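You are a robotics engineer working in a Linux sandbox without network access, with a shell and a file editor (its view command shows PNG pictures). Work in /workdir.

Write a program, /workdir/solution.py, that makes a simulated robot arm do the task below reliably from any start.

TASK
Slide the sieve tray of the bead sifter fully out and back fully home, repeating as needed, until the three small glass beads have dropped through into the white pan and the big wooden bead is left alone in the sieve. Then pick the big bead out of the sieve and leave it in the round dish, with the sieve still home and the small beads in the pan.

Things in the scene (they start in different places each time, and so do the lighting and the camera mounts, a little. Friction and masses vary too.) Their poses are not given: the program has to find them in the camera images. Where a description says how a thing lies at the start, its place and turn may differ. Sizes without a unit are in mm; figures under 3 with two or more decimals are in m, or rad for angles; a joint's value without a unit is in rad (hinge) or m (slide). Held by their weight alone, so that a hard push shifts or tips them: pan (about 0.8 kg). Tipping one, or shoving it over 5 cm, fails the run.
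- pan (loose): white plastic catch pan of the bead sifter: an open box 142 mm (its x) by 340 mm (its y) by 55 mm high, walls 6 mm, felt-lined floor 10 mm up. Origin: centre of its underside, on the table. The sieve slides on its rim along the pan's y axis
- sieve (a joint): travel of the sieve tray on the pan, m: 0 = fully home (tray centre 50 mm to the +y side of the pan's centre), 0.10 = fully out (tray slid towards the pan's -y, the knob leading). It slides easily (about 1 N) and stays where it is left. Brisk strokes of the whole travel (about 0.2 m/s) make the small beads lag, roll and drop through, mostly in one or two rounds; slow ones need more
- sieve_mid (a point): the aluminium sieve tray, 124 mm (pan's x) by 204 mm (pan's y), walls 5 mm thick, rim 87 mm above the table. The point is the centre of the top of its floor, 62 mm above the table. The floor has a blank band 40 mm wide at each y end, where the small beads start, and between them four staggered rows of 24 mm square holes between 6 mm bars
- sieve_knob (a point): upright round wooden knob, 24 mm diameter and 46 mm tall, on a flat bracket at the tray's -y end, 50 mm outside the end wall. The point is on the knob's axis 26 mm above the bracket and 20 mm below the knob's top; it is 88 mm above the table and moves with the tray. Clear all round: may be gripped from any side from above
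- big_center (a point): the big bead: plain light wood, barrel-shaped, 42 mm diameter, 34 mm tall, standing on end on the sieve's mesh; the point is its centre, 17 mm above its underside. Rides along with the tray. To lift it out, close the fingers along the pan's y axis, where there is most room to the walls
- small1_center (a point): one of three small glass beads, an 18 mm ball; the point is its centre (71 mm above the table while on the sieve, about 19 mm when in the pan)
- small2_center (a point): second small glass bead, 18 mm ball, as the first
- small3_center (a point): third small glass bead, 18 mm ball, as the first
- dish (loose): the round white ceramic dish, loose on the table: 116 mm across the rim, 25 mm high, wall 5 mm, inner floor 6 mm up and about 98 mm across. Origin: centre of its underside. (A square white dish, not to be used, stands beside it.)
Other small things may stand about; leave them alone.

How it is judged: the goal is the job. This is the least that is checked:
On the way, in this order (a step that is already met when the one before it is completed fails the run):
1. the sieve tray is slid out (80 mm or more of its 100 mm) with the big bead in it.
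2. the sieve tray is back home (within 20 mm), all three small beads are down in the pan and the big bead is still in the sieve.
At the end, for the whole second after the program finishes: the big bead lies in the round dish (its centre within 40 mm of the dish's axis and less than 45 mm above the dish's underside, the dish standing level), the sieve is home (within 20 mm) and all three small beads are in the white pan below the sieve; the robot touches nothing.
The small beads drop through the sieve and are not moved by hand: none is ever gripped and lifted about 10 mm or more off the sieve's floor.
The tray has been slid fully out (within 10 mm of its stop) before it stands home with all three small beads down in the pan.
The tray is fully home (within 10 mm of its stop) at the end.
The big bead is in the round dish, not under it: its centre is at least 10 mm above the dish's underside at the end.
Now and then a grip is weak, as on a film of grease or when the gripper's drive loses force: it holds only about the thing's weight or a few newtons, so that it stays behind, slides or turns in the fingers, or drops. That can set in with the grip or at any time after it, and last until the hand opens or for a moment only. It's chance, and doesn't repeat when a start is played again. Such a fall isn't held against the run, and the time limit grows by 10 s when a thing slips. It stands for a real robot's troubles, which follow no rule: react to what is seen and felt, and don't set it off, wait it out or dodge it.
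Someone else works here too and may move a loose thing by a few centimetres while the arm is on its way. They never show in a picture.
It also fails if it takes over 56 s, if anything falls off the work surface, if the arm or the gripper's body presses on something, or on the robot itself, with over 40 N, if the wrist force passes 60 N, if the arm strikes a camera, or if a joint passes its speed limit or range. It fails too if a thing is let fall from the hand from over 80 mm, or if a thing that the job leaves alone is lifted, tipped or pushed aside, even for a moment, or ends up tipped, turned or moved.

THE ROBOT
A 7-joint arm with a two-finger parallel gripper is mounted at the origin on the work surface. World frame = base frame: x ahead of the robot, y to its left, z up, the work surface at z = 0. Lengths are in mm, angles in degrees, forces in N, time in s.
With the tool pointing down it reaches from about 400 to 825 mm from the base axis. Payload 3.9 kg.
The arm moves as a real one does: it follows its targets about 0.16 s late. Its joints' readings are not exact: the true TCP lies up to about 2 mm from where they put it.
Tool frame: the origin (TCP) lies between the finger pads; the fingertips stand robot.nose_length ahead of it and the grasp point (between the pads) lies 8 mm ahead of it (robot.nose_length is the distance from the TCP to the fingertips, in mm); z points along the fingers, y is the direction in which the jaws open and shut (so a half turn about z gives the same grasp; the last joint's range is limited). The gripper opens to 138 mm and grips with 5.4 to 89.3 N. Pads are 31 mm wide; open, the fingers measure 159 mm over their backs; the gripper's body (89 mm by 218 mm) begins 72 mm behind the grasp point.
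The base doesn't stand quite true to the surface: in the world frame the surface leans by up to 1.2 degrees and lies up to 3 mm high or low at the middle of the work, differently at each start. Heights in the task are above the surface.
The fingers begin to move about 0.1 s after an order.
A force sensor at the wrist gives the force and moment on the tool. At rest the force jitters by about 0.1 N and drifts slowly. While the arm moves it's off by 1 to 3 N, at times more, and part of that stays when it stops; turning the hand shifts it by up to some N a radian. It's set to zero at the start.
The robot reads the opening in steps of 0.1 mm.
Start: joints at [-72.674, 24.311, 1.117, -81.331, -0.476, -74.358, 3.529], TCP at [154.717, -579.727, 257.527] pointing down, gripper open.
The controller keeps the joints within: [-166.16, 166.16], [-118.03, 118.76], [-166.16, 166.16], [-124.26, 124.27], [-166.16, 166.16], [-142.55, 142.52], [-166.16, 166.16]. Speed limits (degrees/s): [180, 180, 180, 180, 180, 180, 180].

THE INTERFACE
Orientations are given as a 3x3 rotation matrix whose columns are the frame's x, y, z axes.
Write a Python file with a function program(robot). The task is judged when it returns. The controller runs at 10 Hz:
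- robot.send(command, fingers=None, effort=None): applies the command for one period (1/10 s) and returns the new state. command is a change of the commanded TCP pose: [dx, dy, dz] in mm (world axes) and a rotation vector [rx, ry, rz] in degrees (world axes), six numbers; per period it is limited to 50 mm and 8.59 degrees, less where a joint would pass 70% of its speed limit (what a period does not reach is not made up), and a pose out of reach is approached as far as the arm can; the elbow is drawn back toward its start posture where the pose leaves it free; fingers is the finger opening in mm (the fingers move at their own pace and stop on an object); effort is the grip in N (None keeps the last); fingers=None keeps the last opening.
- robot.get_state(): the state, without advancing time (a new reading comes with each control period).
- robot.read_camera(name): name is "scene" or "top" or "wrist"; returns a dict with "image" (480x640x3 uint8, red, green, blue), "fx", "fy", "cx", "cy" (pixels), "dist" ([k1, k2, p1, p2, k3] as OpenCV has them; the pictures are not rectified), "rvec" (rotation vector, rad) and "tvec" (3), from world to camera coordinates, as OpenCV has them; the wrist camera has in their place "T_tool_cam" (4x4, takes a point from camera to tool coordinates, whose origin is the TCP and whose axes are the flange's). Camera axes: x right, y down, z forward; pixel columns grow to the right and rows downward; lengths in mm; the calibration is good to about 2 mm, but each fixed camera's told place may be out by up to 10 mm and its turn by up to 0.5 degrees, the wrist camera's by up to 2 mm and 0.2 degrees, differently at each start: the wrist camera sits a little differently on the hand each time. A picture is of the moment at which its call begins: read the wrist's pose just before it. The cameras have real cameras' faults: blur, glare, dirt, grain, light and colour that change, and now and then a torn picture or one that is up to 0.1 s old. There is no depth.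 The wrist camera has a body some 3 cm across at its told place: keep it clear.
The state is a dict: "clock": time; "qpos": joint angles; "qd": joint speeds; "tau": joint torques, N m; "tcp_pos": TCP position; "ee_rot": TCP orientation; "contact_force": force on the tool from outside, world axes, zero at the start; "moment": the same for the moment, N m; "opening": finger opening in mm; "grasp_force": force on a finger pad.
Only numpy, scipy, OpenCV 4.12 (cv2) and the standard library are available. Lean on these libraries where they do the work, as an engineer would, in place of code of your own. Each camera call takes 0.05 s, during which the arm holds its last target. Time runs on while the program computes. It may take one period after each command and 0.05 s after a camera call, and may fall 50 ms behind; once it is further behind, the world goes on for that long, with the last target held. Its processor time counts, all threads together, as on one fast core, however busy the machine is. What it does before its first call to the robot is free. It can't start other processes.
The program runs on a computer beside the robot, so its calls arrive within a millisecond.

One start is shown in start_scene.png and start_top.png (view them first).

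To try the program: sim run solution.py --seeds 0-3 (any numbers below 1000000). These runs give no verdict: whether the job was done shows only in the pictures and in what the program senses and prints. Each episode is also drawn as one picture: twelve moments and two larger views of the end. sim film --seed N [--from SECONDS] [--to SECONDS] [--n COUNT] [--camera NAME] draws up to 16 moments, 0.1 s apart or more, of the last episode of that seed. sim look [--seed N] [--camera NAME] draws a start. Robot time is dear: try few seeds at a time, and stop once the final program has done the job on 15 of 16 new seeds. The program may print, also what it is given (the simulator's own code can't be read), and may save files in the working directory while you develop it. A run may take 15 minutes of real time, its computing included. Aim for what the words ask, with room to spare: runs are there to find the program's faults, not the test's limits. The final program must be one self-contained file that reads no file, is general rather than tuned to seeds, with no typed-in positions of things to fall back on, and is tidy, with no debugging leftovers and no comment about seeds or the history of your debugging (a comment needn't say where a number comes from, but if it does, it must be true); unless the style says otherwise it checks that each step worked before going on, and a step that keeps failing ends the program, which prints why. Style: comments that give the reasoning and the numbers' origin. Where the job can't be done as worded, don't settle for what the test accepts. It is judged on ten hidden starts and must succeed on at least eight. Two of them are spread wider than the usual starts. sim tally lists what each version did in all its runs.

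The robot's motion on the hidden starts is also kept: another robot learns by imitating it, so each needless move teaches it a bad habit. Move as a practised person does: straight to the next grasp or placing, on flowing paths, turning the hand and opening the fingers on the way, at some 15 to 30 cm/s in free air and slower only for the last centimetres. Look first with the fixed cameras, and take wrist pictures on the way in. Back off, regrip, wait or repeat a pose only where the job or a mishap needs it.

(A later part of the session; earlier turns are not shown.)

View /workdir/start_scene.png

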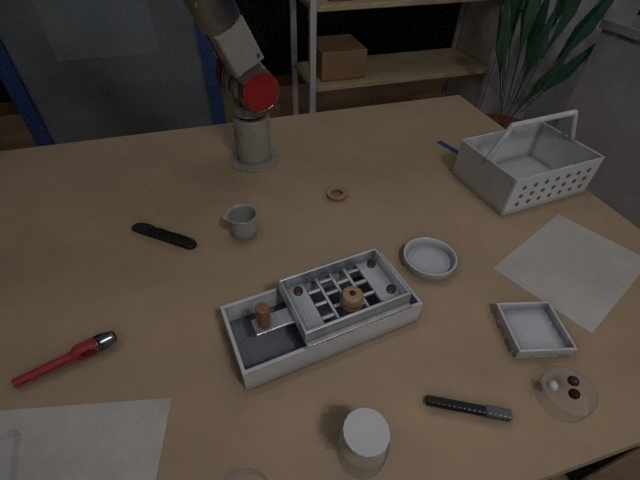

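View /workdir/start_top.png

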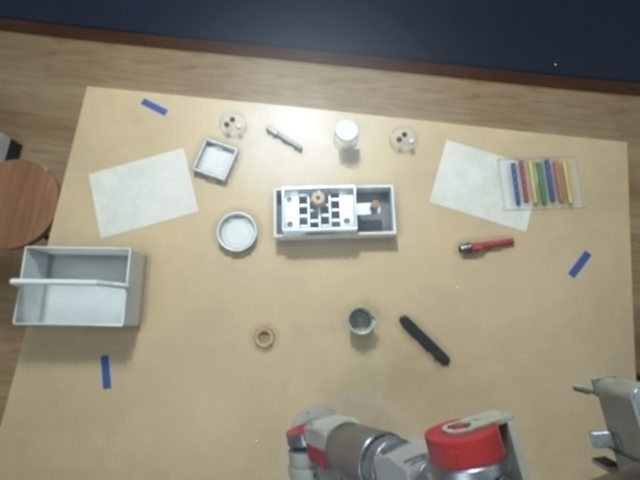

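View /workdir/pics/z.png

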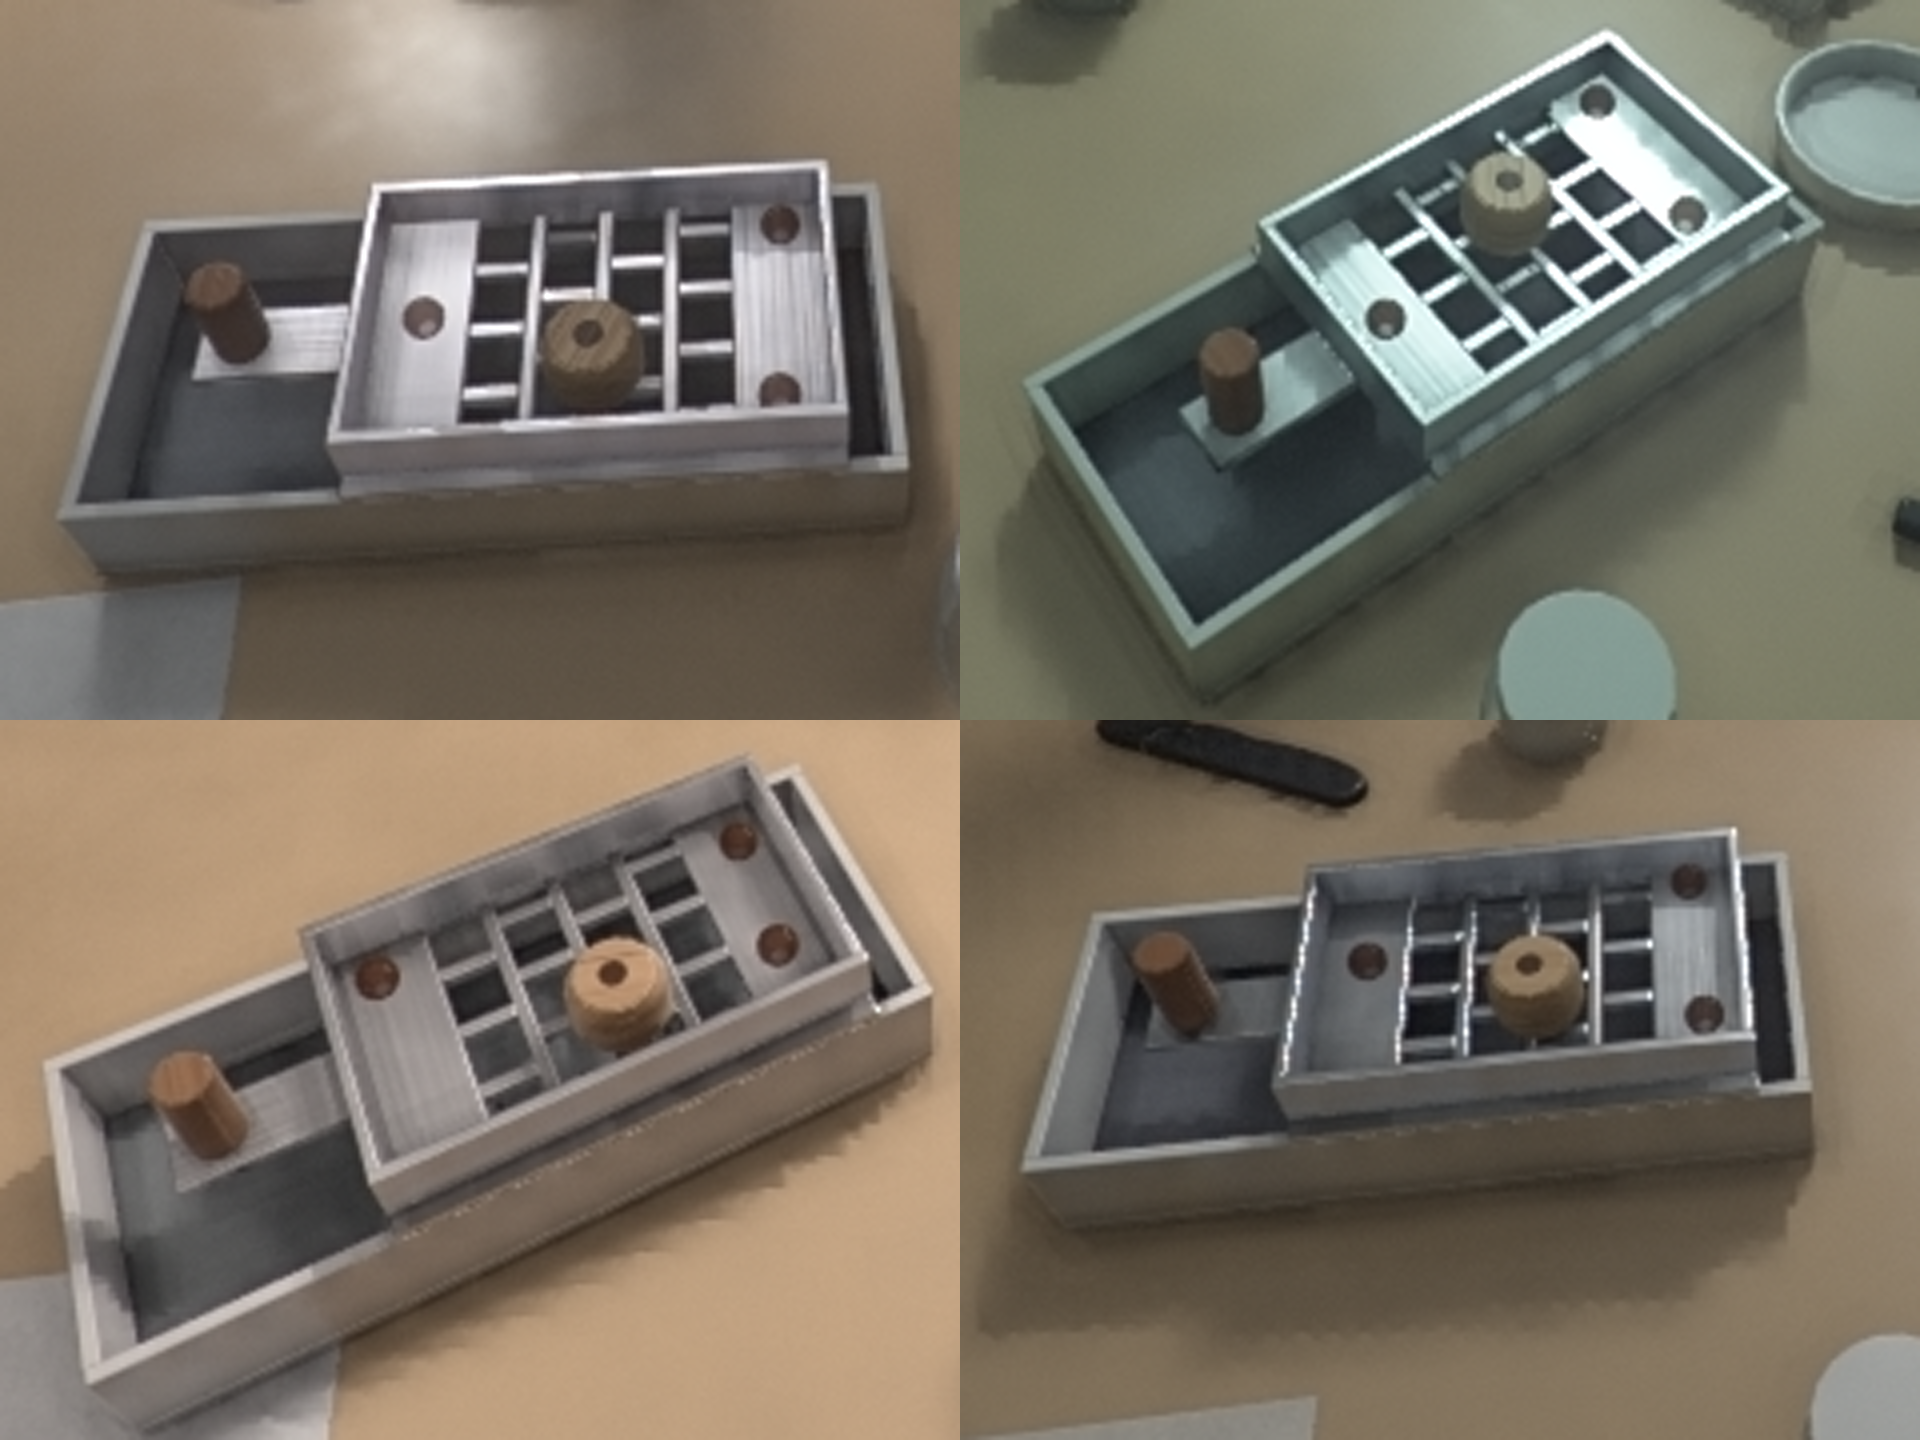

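```bash
cd /workdir; cat > vis.py <<'E'
import cv2
import numpy as np
from scipy.spatial.transform import Rotation
cv2.setNumThreads(1)

def rot_z(a):
    c, s = np.cos(a), np.sin(a)
    return np.array([[c, -s, 0], [s, c, 0], [0, 0, 1.0]])

class View:
    def __init__(self, shot, state):
        self.rgb = shot["image"]
        self.f = np.array([shot["fx"], shot["fy"]]); self.c = np.array([shot["cx"], shot["cy"]])
        self.dist = np.asarray(shot["dist"], float)
        self.state = state
        self.on_wrist = "T_tool_cam" in shot
        if self.on_wrist:
            T = np.asarray(shot["T_tool_cam"])
            self.R = state["ee_rot"] @ T[:3, :3]
            self.eye = state["tcp_pos"] + state["ee_rot"] @ T[:3, 3]
        else:
            self.R = cv2.Rodrigues(np.asarray(shot["rvec"], float))[0].T
            self.eye = -self.R @ np.asarray(shot["tvec"], float)
        self.log = cv2.log(cv2.GaussianBlur(self.rgb.astype(np.float32), (0, 0), 1.0 if self.on_wrist else 0.6) + 12)
        self.grey = cv2.transform(self.log, np.float32([[.3, .4, .3]]))
        self.warm = cv2.transform(self.log, np.float32([[1, 0, -1]]))
    def project(self, P):
        q = (P - self.eye) @ self.R
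        n = q[..., :2] / np.maximum(q[..., 2:], 1.0)
        r2 = np.minimum(n[...,:1]**2+n[...,1:]**2, 1.3)
        k1, k2, _, _, k3 = self.dist
        return n * (1 + r2 * (k1 + r2 * (k2 + r2 * k3))) * self.f + self.c
    def sample(self, img, uv):
        return cv2.remap(img, uv.astype(np.float32), None, cv2.INTER_LINEAR, borderMode=cv2.BORDER_REPLICATE)

def grid(hx, hy, res, z):
    x, y = np.meshgrid(np.arange(-hx, hx + res / 2, res), np.arange(-hy, hy + res / 2, res), indexing="ij")
    return np.dstack([x, y, np.full(x.shape, float(z))])

def plan_template(yaw, res):
    g = grid(200, 200, res / 2, 0) @ rot_z(yaw)
    x, y = abs(g[..., 0]), g[..., 1]
    t = abs(y - 50)
    grey = np.zeros(x.shape, np.float32)
    pan = (x < 71) & (abs(y) < 170)
    grey[pan] = 0.5
    grey[(x < 65) & (abs(y) < 164)] = -1
    grey[(x < 62) & (t < 102)] = 0
    grey[(x < 57) & (t < 57)] = -0.7
    grey[(x < 16) & (y < -50) & (y > -118)] = 0
    near = (x < 95) & (abs(y) < 195)
    out = np.dstack([grey, -0.7*pan.astype(np.float32)])
    out[near] -= out[near].mean(0)
    return cv2.pyrDown(out)
RES=8
YAWS=np.radians(np.arange(-180,180,5))
TPL=[plan_template(a,RES) for a in YAWS]
def coarse(view):
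    g = grid(480, 640, RES/2, 60) + [600, 0, 0]
    uv = view.project(g)
    im = cv2.pyrDown(np.dstack([view.sample(view.grey, uv), 2*view.sample(view.warm, uv)]))
    im -= im.mean((0,1))
    best=[]
    for a,t in zip(YAWS,TPL):
        _, s, _, (j, i) = cv2.minMaxLoc(cv2.matchTemplate(im, t, cv2.TM_CCOEFF_NORMED))
        best.append((s, *g[2*i + 50, 2*j + 50, :2], a))
    return sorted(best)[::-1]
E
cat > t.py <<'E'
from vis import *
import pickle,time
o=[]
for i in range(12):
    d=pickle.load(open(f'data/s{i}.pkl','rb'))
    for n in('top','scene'):
        t=time.time();v=View(d[n][0],d['state']);b=coarse(v)
        alt=[c for c in b if np.cos(c[3]-b[0][3])<.8][0]
        print(i,n,np.round(b[0],2),np.round(alt,2),round(time.time()-t,2))
E
python3 t.py
```

```text
0 top [ 5.2e-01  5.2e+02 -6.4e+01 -3.5e-01] [ 3.90e-01  5.04e+02 -1.20e+02  2.79e+00] 0.12
0 scene [ 3.60e-01  4.88e+02 -5.60e+01 -9.00e-02] [ 2.60e-01  4.80e+02 -1.20e+02  3.05e+00] 0.11
1 top [5.10e-01 6.24e+02 3.20e+01 2.60e-01] [ 4.20e-01  6.24e+02  3.20e+01 -2.88e+00] 0.11
1 scene [4.40e-01 6.32e+02 8.00e+00 3.50e-01] [   0.37  360.   -216.      3.05] 0.1
2 top [ 5.60e-01  5.68e+02  0.00e+00 -2.60e-01] [ 4.30e-01  5.60e+02 -5.60e+01  2.88e+00] 0.1
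2 scene [ 4.00e-01  5.52e+02  8.00e+00 -9.00e-02] [ 3.30e-01  5.44e+02 -4.80e+01  3.05e+00] 0.11
3 top [ 4.90e-01  5.68e+02 -8.00e+00  9.00e-02] [ 3.80e-01  5.76e+02 -6.40e+01 -3.14e+00] 0.11
3 scene [ 4.0e-01  5.6e+02 -8.0e+00  1.7e-01] [ 3.60e-01  5.68e+02 -8.00e+00 -3.05e+00] 0.11
4 top [ 4.80e-01  6.32e+02 -1.28e+02 -2.60e-01] [ 3.40e-01  6.16e+02 -1.84e+02  2.79e+00] 0.11
4 scene [ 4.00e-01  6.24e+02 -1.28e+02 -1.70e-01] [3.20e-01 5.36e+02 2.56e+02 8.70e-01] 0.11
5 top [ 5.20e-01  5.04e+02 -6.40e+01 -1.70e-01] [ 4.20e-01  5.04e+02 -5.60e+01  2.97e+00] 0.11
5 scene [ 3.80e-01  4.96e+02 -6.40e+01  0.00e+00] [ 3.00e-01  4.96e+02 -6.40e+01 -3.14e+00] 0.11
6 top [ 5.30e-01  4.48e+02  8.00e+00 -9.00e-02] [ 3.70e-01  4.40e+02 -4.80e+01  3.05e+00] 0.11
6 scene [4.50e-01 4.32e+02 8.00e+00 9.00e-02] [ 2.80e-01  4.32e+02 -4.80e+01 -3.05e+00] 0.11
7 top [ 5.3e-01  5.6e+02  7.2e+01 -1.7e-01] [3.80e-01 5.52e+02 1.60e+01 2.97e+00] 0.11
7 scene [ 3.80e-01  5.44e+02  8.00e+01 -9.00e-02] [ 3.00e-01  5.36e+02  2.40e+01 -3.14e+00] 0.11
8 top [5.10e-01 5.92e+02 1.04e+02 1.70e-01] [ 3.90e-01  6.00e+02  4.80e+01 -3.05e+00] 0.12
8 scene [3.70e-01 6.00e+02 1.04e+02 2.60e-01] [   0.36  360.   -208.      3.05] 0.11
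9 top [ 4.30e-01  6.48e+02 -1.76e+02  1.70e-01] [ 3.90e-01  6.48e+02 -1.68e+02 -2.97e+00] 0.11
9 scene [   0.39  344.   -200.     -3.14] [ 3.70e-01  6.24e+02 -1.76e+02  2.60e-01] 0.11
10 top [ 5.20e-01  5.36e+02 -1.68e+02 -2.60e-01] [ 3.90e-01  5.20e+02 -2.32e+02  2.88e+00] 0.12
10 scene [ 3.80e-01  5.28e+02 -1.60e+02 -9.00e-02] [ 2.90e-01  5.28e+02 -2.16e+02  3.05e+00] 0.11
11 top [ 4.90e-01  5.04e+02  4.00e+01 -2.60e-01] [ 3.90e-01  4.88e+02 -8.00e+00  2.88e+00] 0.12
11 scene [ 3.60e-01  5.12e+02  4.00e+01 -1.70e-01] [ 3.00e-01  4.96e+02 -2.40e+01  3.05e+00] 0.11
```

```bash
cd /workdir; cat vis.py > hover.py; cat >> hover.py <<'E'
import pickle
def program(robot):
    s=robot.get_state(); log=[]; shots=[]
    def shot(n):
        s=robot.get_state(); c=robot.read_camera(n); shots.append((n,c,s)); log.append(('cam',cmd.copy(),robot.get_state())); return View(c,s)
    cmd=s['tcp_pos'].copy(); Rc=s['ee_rot']
    log.append(('0',cmd.copy(),s))
    _,x,y,a=coarse(shot('top'))[0]; shot('scene')
    s=robot.get_state();cmd=s['tcp_pos'].copy(); Rc=s['ee_rot']
    def go(p,R,n,f,pics=()):
        nonlocal cmd,Rc
        p0=cmd.copy(); rv=Rotation.from_matrix(R@Rc.T).as_rotvec(degrees=True); u0=0
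        for k in range(1,n+1):
            u=(1-np.cos(np.pi*k/n))/2
            s=robot.send(np.r_[(p-p0),rv]*(u-u0),fingers=f); u0=u; cmd=p0+(p-p0)*u
            log.append(('go',cmd.copy(),s))
            if k in pics: shot('wrist')
        Rc=R
    R=rot_z(a)@np.diag([1,-1,-1.])
    P=lambda *q: np.array([x,y,0])+rot_z(a)@q
    go(P(0,-102,200),R,35,64,(22,26,30,33))
    go(cmd,R,6,64,(6,))
    go(P(0,-102,140),R,6,24);go(cmd,R,8,24,(8,));shot('top');shot('scene')
    go(P(0,-202,140),R,6,24);go(P(0,-102,140),R,6,24);go(cmd,R,6,24)
    go(P(0,50,170),R,10,70);go(cmd,R,6,70,(6,))
    pickle.dump((log,shots),open('data/h_%d.pkl'%y,'wb'));print(x,y,a)
E
sim run hover.py --seeds 0-1; cat > t.py <<'E'
import pickle,glob,cv2,numpy as np
np.set_printoptions(suppress=True,precision=1,linewidth=200)
o=[]
for f in sorted(glob.glob('data/h_*')):
    log,shots=pickle.load(open(f,'rb'))
    o+= [shots[i][1]['image'][...,::-1] for i in (3,6,7,8,9,10)]
for k,c,s in log: print(k,round(s['clock'],3),c,s['tcp_pos']-c,s['contact_force'],round(s['opening'],1),(s['ee_rot'][:2,2]*57.3))
cv2.imwrite('pics/z.png',np.vstack([np.hstack(o[i:i+3]) for i in range(0,12,3)]))
E
python3 t.py
```

View /workdir/pics/z.png

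```text
seed 0: ran (10.87 s, 0.12 s of it while the program computed)
  peaks (forces smoothed over 0.04 s; joint_speed as a share of its limit): {'wrist_N': 5.38, 'joint_speed': 0.17}
  printed:
    520.0 -64.0 -0.3490658503988659
seed 1: ran (10.87 s, 0.12 s of it while the program computed)
  peaks (forces smoothed over 0.04 s; joint_speed as a share of its limit): {'wrist_N': 5.54, 'joint_speed': 0.15}
  printed:
    624.0 32.0 0.2617993877991494
seed 0 drawn, picture: /workdir/pics/film_14_0.png
seed 1 drawn, picture: /workdir/pics/film_14_1.png
2 run
0 0.0 [ 155.8 -577.   248.7] [0. 0. 0.] [0. 0. 0.] 137.6 [0.1 0.9]
cam 0.05 [ 155.8 -577.   248.7] [-0.  -0.4 -0.3] [-0.1 -1.2 -1.2] 137.6 [0.1 0.9]
cam 0.225 [ 155.8 -577.   248.7] [ 0.   0.  -1.2] [ 0.5 -0.5 -3.9] 137.6 [0.1 1. ]
go 0.325 [ 156.8 -575.9  247.4] [-1.1 -1.3  1.1] [-0.3  0.  -0. ] 137.6 [0.1 0.9]
go 0.425 [ 159.8 -572.8  247.1] [-3.6 -4.   1.3] [-0.3  0.3 -0.6] 120.8 [0.1 0.9]
go 0.525 [ 164.7 -567.8  246.6] [-6.2 -8.5  4.2] [-0.3  0.6 -1.3] 94.8 [0.1 0.6]
go 0.625 [ 171.6 -560.7  246. ] [ -9.6 -12.2   7.8] [-0.3  0.3 -1.6] 70.4 [0.1 0.3]
go 0.725 [ 180.3 -551.7  245.1] [-13.8 -15.1   9.6] [-0.3 -0.3 -3. ] 64.7 [-0.   0.1]
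go 0.825 [ 190.8 -540.8  244.1] [-16.7 -17.9  10.9] [-0.5 -0.3 -1.8] 64.0 [-0. -0.]
go 0.925 [ 203.  -528.2  242.9] [-18.1 -20.2  11.6] [-0.5  0.2 -2.4] 64.0 [ 0. -0.]
go 1.025 [ 216.9 -513.9  241.6] [-20.1 -22.6  12.1] [-0.2  0.  -1.6] 64.0 [ 0.1 -0.1]
go 1.125 [ 232.2 -498.1  240.1] [-22.1 -24.9  12.4] [-0.2  0.3 -1.9] 64.0 [ 0.1 -0.1]
go 1.225 [ 248.9 -480.9  238.5] [-24.  -27.1  12.6] [-0.1  0.9 -1.4] 64.0 [ 0.1 -0.1]
go 1.325 [ 266.9 -462.3  236.8] [-25.8 -29.2  12.8] [ 1.4  1.2 -0.9] 64.0 [ 0.2 -0.2]
go 1.425 [ 285.9 -442.7  235. ] [-27.5 -31.   13.1] [ 3.4  2.  -2.3] 64.0 [ 0.2 -0.2]
go 1.525 [ 305.9 -422.   233.1] [-29.  -32.6  13.3] [ 1.4  1.6 -1. ] 64.0 [ 0.2 -0.2]
go 1.625 [ 326.7 -400.6  231.1] [-30.3 -34.   13.5] [ 0.7  3.2 -2.7] 64.0 [ 0.3 -0.2]
go 1.725 [ 348.1 -378.5  229. ] [-31.3 -35.1  13.7] [ 0.3  2.  -1.7] 64.0 [ 0.3 -0.3]
go 1.825 [ 369.9 -356.   226.9] [-32.2 -35.9  13.8] [2.6 3.8 0.4] 64.0 [ 0.4 -0.3]
go 1.925 [ 392.  -333.2  224.8] [-32.9 -36.4  13.9] [ 3.1  2.8 -1. ] 64.0 [ 0.4 -0.3]
go 2.025 [ 414.2 -310.3  222.7] [-33.7 -36.5  14. ] [ 1.6  3.4 -2.2] 64.0 [ 0.4 -0.2]
go 2.125 [ 436.3 -287.5  220.6] [-34.1 -36.4  15.3] [ 1.6  5.9 -1.5] 64.0 [ 0.5 -0.3]
go 2.225 [ 458.1 -264.9  218.5] [-34.8 -35.6  16.9] [ 5.1  5.3 -1.2] 64.0 [ 0.6 -0.4]
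go 2.325 [ 479.5 -242.9  216.4] [-37.5 -33.5  14.7] [ 3.1  5.1 -1.4] 64.0 [ 0.3 -0.3]
go 2.425 [ 500.3 -221.4  214.4] [-38.9 -32.4  14. ] [ 1.9  4.5 -1.5] 64.0 [ 0.1 -0.2]
cam 2.475 [ 500.3 -221.4  214.4] [-28.4 -22.1  13.2] [ 2.8  5.3 -1.8] 64.0 [ 0.2 -0.3]
go 2.575 [ 520.3 -200.8  212.5] [-29.  -22.6  13.6] [ 2.6  7.3 -1.7] 64.0 [ 0.5 -0.4]
go 2.675 [ 539.3 -181.1  210.7] [-31.7 -23.9  13.9] [ 2.9  6.3 -0.1] 64.0 [ 0.4 -0.3]
go 2.775 [ 557.3 -162.6  208.9] [-34.  -27.3  13.8] [ 1.7  6.7 -0.1] 64.0 [ 0.3 -0.4]
go 2.875 [ 574.  -145.4  207.3] [-34.5 -30.7  13.7] [ 1.8  7.4 -1.9] 64.0 [ 0.3 -0.5]
cam 2.925 [ 574.  -145.4  207.3] [-26.3 -23.6  12.8] [ 1.6  6.5 -0.9] 64.0 [ 0.4 -0.5]
go 3.025 [ 589.3 -129.5  205.9] [-26.8 -25.1  13.2] [ 2.   6.2 -1.5] 64.0 [ 0.5 -0.5]
go 3.125 [ 603.2 -115.3  204.5] [-25.5 -25.7  13.1] [ 2.   6.5 -0.7] 64.0 [ 0.6 -0.4]
go 3.225 [ 615.4 -102.7  203.4] [-22.6 -24.7  12.5] [ 3.   7.7 -2.6] 64.0 [ 0.8 -0.3]
go 3.325 [625.9 -91.8 202.4] [-19.4 -21.9  11.8] [ 1.4  8.4 -2.3] 64.0 [ 0.8 -0.2]
cam 3.375 [625.9 -91.8 202.4] [-13.1 -15.3  11.1] [ 1.5  7.4 -2.1] 64.0 [ 0.9 -0.2]
go 3.475 [634.6 -82.8 201.5] [-11.5 -11.8  10.9] [ 2.   8.1 -1.6] 64.0 [ 1.1 -0.1]
go 3.575 [641.5 -75.7 200.9] [-11.6  -7.6  11. ] [ 0.9  9.3 -2.4] 64.0 [ 0.9 -0. ]
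go 3.675 [646.4 -70.6 200.4] [-9.4 -6.9 10.8] [ 0.8  8.3 -2.1] 64.0 [ 0.9 -0. ]
cam 3.725 [646.4 -70.6 200.4] [-6.3 -4.5 10.5] [ 2.1  8.6 -2.1] 64.0 [ 0.9 -0. ]
go 3.825 [649.4 -67.6 200.1] [-5.3 -4.1 10.4] [ 1.3  8.8 -1.8] 64.0 [ 1. -0.]
go 3.925 [650.4 -66.5 200. ] [-3.7 -5.  10.3] [ 0.8  8.2 -2.1] 64.0 [ 1.  -0.2]
go 4.025 [650.4 -66.5 200. ] [-2.  -4.6 10.3] [ 0.6  8.4 -1.6] 64.0 [ 1.  -0.3]
go 4.125 [650.4 -66.5 200. ] [-1.4 -3.8 10.2] [ 0.9  8.4 -1.7] 64.0 [ 1.  -0.2]
go 4.225 [650.4 -66.5 200. ] [-1.3 -3.6 10.1] [ 1.1  8.3 -1.7] 64.0 [ 1.  -0.2]
go 4.325 [650.4 -66.5 200. ] [-1.3 -3.3 10.1] [ 1.   8.4 -1.6] 64.0 [ 1.  -0.2]
go 4.425 [650.4 -66.5 200. ] [-1.4 -3.1 10.1] [ 1.   8.2 -1.4] 64.0 [ 0.9 -0.1]
go 4.525 [650.4 -66.5 200. ] [-1.5 -3.  10.1] [ 1.2  8.5 -1.6] 64.0 [ 0.9 -0.1]
cam 4.575 [650.4 -66.5 200. ] [-1.5 -2.9 10.1] [ 1.2  8.3 -1.5] 64.0 [ 0.9 -0.1]
go 4.675 [650.4 -66.5 196. ] [-1.6 -2.9 13.8] [ 0.8  8.  -1.5] 64.0 [ 0.9 -0.1]
go 4.775 [650.4 -66.5 185. ] [ 0.2 -3.  22.9] [ 0.7  8.2 -0.8] 47.2 [ 1.1 -0.1]
go 4.875 [650.4 -66.5 170. ] [ 3.9 -3.3 32.2] [2.1 8.3 0.6] 27.7 [ 1.7 -0.1]
go 4.975 [650.4 -66.5 155. ] [ 2.3 -3.  33.3] [ 1.   7.9 -0.6] 24.4 [ 1.4 -0.1]
go 5.075 [650.4 -66.5 144. ] [ 0.1 -3.  29.1] [ 0.7  8.7 -2. ] 24.0 [ 1.1 -0.1]
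go 5.175 [650.4 -66.5 140. ] [-0.6 -2.8 20.9] [ 0.8  7.8 -2.1] 24.0 [ 1.  -0.1]
go 5.275 [650.4 -66.5 140. ] [-0.9 -2.8 13.9] [ 1.3  8.1 -2.3] 24.0 [ 1.  -0.1]
go 5.375 [650.4 -66.5 140. ] [-0.9 -2.8 11.5] [ 0.9  8.2 -2.1] 24.0 [ 1.  -0.1]
go 5.475 [650.4 -66.5 140. ] [-0.8 -2.8 10.8] [ 1.   8.3 -1.4] 24.0 [ 1.  -0.1]
go 5.575 [650.4 -66.5 140. ] [-1.2 -2.7 10.2] [ 1.3  8.4 -1.4] 24.0 [ 1.  -0.1]
go 5.675 [650.4 -66.5 140. ] [-1.8 -2.6  9.7] [ 1.1  8.5 -1.4] 24.0 [ 0.9 -0.1]
go 5.775 [650.4 -66.5 140. ] [-2.2 -2.2  9.2] [ 0.9  8.5 -1.4] 24.0 [ 0.9 -0.1]
go 5.875 [650.4 -66.5 140. ] [-2.5 -1.2  8.8] [ 0.9  8.1 -1.5] 24.0 [ 0.8 -0. ]
go 5.975 [650.4 -66.5 140. ] [-2.6  0.8  8.3] [ 0.4  8.1 -1.6] 24.0 [0.8 0.1]
cam 6.025 [650.4 -66.5 140. ] [-2.5  1.8  8. ] [ 1.5  9.  -1.7] 24.0 [0.8 0.2]
cam 6.075 [650.4 -66.5 140. ] [-3.   1.9  7.9] [ 0.8  8.5 -1.3] 24.0 [0.7 0.1]
cam 6.125 [650.4 -66.5 140. ] [-2.7  2.   8. ] [ 1.1  9.5 -1.9] 24.0 [0.7 0.1]
go 6.225 [652.1 -73.  140. ] [-3.2  6.   9.1] [ 0.6  9.  -1. ] 24.0 [ 0.9 -0. ]
go 6.325 [656.9 -90.7 140. ] [-5.3 19.8  9.6] [ 0.4 10.  -2. ] 24.0 [1.1 0. ]
go 6.425 [ 663.3 -114.8  140. ] [-8.  30.8  9.9] [ 1.7 10.7 -0.9] 24.0 [ 1.1 -0. ]
go 6.525 [ 669.8 -139.   140. ] [-9.2 32.8  9.9] [ 1.2  8.2 -1.3] 24.0 [ 1.  -0.1]
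go 6.625 [ 674.5 -156.6  140. ] [-8.3 26.7  9.7] [ 1.8  8.5 -2.2] 24.0 [ 1.  -0.1]
go 6.725 [ 676.3 -163.1  140. ] [-5.9  9.9  9.5] [ 1.   7.  -0.8] 24.0 [ 1.1 -0.2]
go 6.825 [ 674.5 -156.6  140. ] [ -3.8 -19.2  10. ] [ 0.5  5.  -2.4] 24.0 [ 1.1 -1. ]
go 6.925 [ 669.8 -139.   140. ] [  0.5 -31.3  10.1] [-1.   5.9 -0.7] 24.0 [ 0.9 -0.5]
go 7.025 [ 663.3 -114.8  140. ] [  9.6 -37.9   7.3] [ 4.3  6.4 -3.2] 24.0 [ 1.2 -0.1]
go 7.125 [656.9 -90.7 140. ] [  9.3 -38.5   7.3] [ 0.5  9.5 -0.5] 24.0 [ 0.8 -0. ]
go 7.225 [652.1 -73.  140. ] [  8.6 -28.2   7.9] [ 0.6  6.9 -3.1] 24.0 [0.7 0.3]
go 7.325 [650.4 -66.5 140. ] [ 6.3 -7.6  8.2] [-0.5  7.3 -1.2] 24.0 [0.7 0.3]
go 7.425 [650.4 -66.5 140. ] [3.1 3.6 8.9] [ 0.8 10.2 -1.5] 24.0 [0.9 0.3]
go 7.525 [650.4 -66.5 140. ] [ 0.3 -0.7  9.5] [ 0.4  7.9 -1.7] 24.0 [ 0.9 -0. ]
go 7.625 [650.4 -66.5 140. ] [-0.7 -3.1  9.7] [ 0.7  8.5 -1.7] 24.0 [ 0.9 -0.1]
go 7.725 [650.4 -66.5 140. ] [-1.1 -4.8  9.8] [ 1.2  8.2 -1.4] 24.0 [ 1.  -0.1]
go 7.825 [650.4 -66.5 140. ] [-1.4 -6.   9.9] [ 0.9  8.8 -0.9] 24.0 [ 1.  -0.1]
go 7.925 [650.4 -66.5 140. ] [-1.7 -6.8  9.9] [ 1.   8.2 -1.3] 24.0 [ 1.  -0.1]
go 8.025 [649.4 -62.9 140.7] [ -1.  -10.3   9.2] [ 0.7  8.2 -1.4] 24.0 [ 1.  -0.2]
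go 8.125 [646.6 -52.5 142.9] [  1.8 -16.2   7.8] [ 1.9  7.7 -1.5] 40.8 [ 1.  -0.1]
go 8.225 [642.3 -36.3 146.2] [  3.9 -23.7   6. ] [ 0.9  7.7 -2. ] 64.0 [ 1.  -0.1]
go 8.325 [636.8 -15.8 150.4] [  6.  -29.7   4.7] [ 0.4  8.2 -1.8] 69.3 [ 1.  -0.1]
go 8.425 [630.7   6.9 155. ] [  7.6 -33.4   3.9] [ 1.6  7.9 -1.2] 70.0 [ 1.  -0.1]
go 8.525 [624.7  29.6 159.6] [  8.6 -34.4   3.8] [ 0.5  8.1 -2. ] 70.0 [ 1.1 -0.1]
go 8.625 [619.2  50.  163.8] [  8.9 -32.2   4.3] [ 1.6  9.4 -1.8] 70.0 [ 1.2 -0. ]
go 8.725 [614.8  66.3 167.1] [  7.4 -26.    5.3] [ 1.1  8.  -1.8] 70.0 [ 1.2 -0. ]
go 8.825 [612.   76.7 169.3] [  4.7 -13.7   6.9] [ 1.3  9.  -1.5] 70.0 [1.2 0. ]
go 8.925 [611.1  80.3 170. ] [ 1.9 -7.2  8.6] [ 0.1  8.3 -1.7] 70.0 [ 1.1 -0. ]
go 9.025 [611.1  80.3 170. ] [-0.  -2.6  9.6] [ 0.8  9.  -1.7] 70.0 [ 1.1 -0.1]
go 9.125 [611.1  80.3 170. ] [-0.7 -2.6  9.9] [ 0.8  8.6 -1.3] 70.0 [ 1.1 -0.1]
go 9.225 [611.1  80.3 170. ] [-1.  -3.3  9.9] [ 1.4  8.4 -1.4] 70.0 [ 1.  -0.1]
go 9.325 [611.1  80.3 170. ] [-1.2 -3.6  9.9] [ 0.9  8.4 -1.5] 70.0 [ 1.  -0.1]
go 9.425 [611.1  80.3 170. ] [-1.5 -3.6 10. ] [ 1.   8.5 -1.6] 70.0 [ 1.  -0.1]
go 9.525 [611.1  80.3 170. ] [-1.7 -3.5 10. ] [ 1.   8.3 -1.5] 70.0 [ 1.  -0.1]
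cam 9.575 [611.1  80.3 170. ] [-1.8 -3.4 10. ] [ 1.1  8.5 -1.3] 70.0 [ 1.  -0.1]
```

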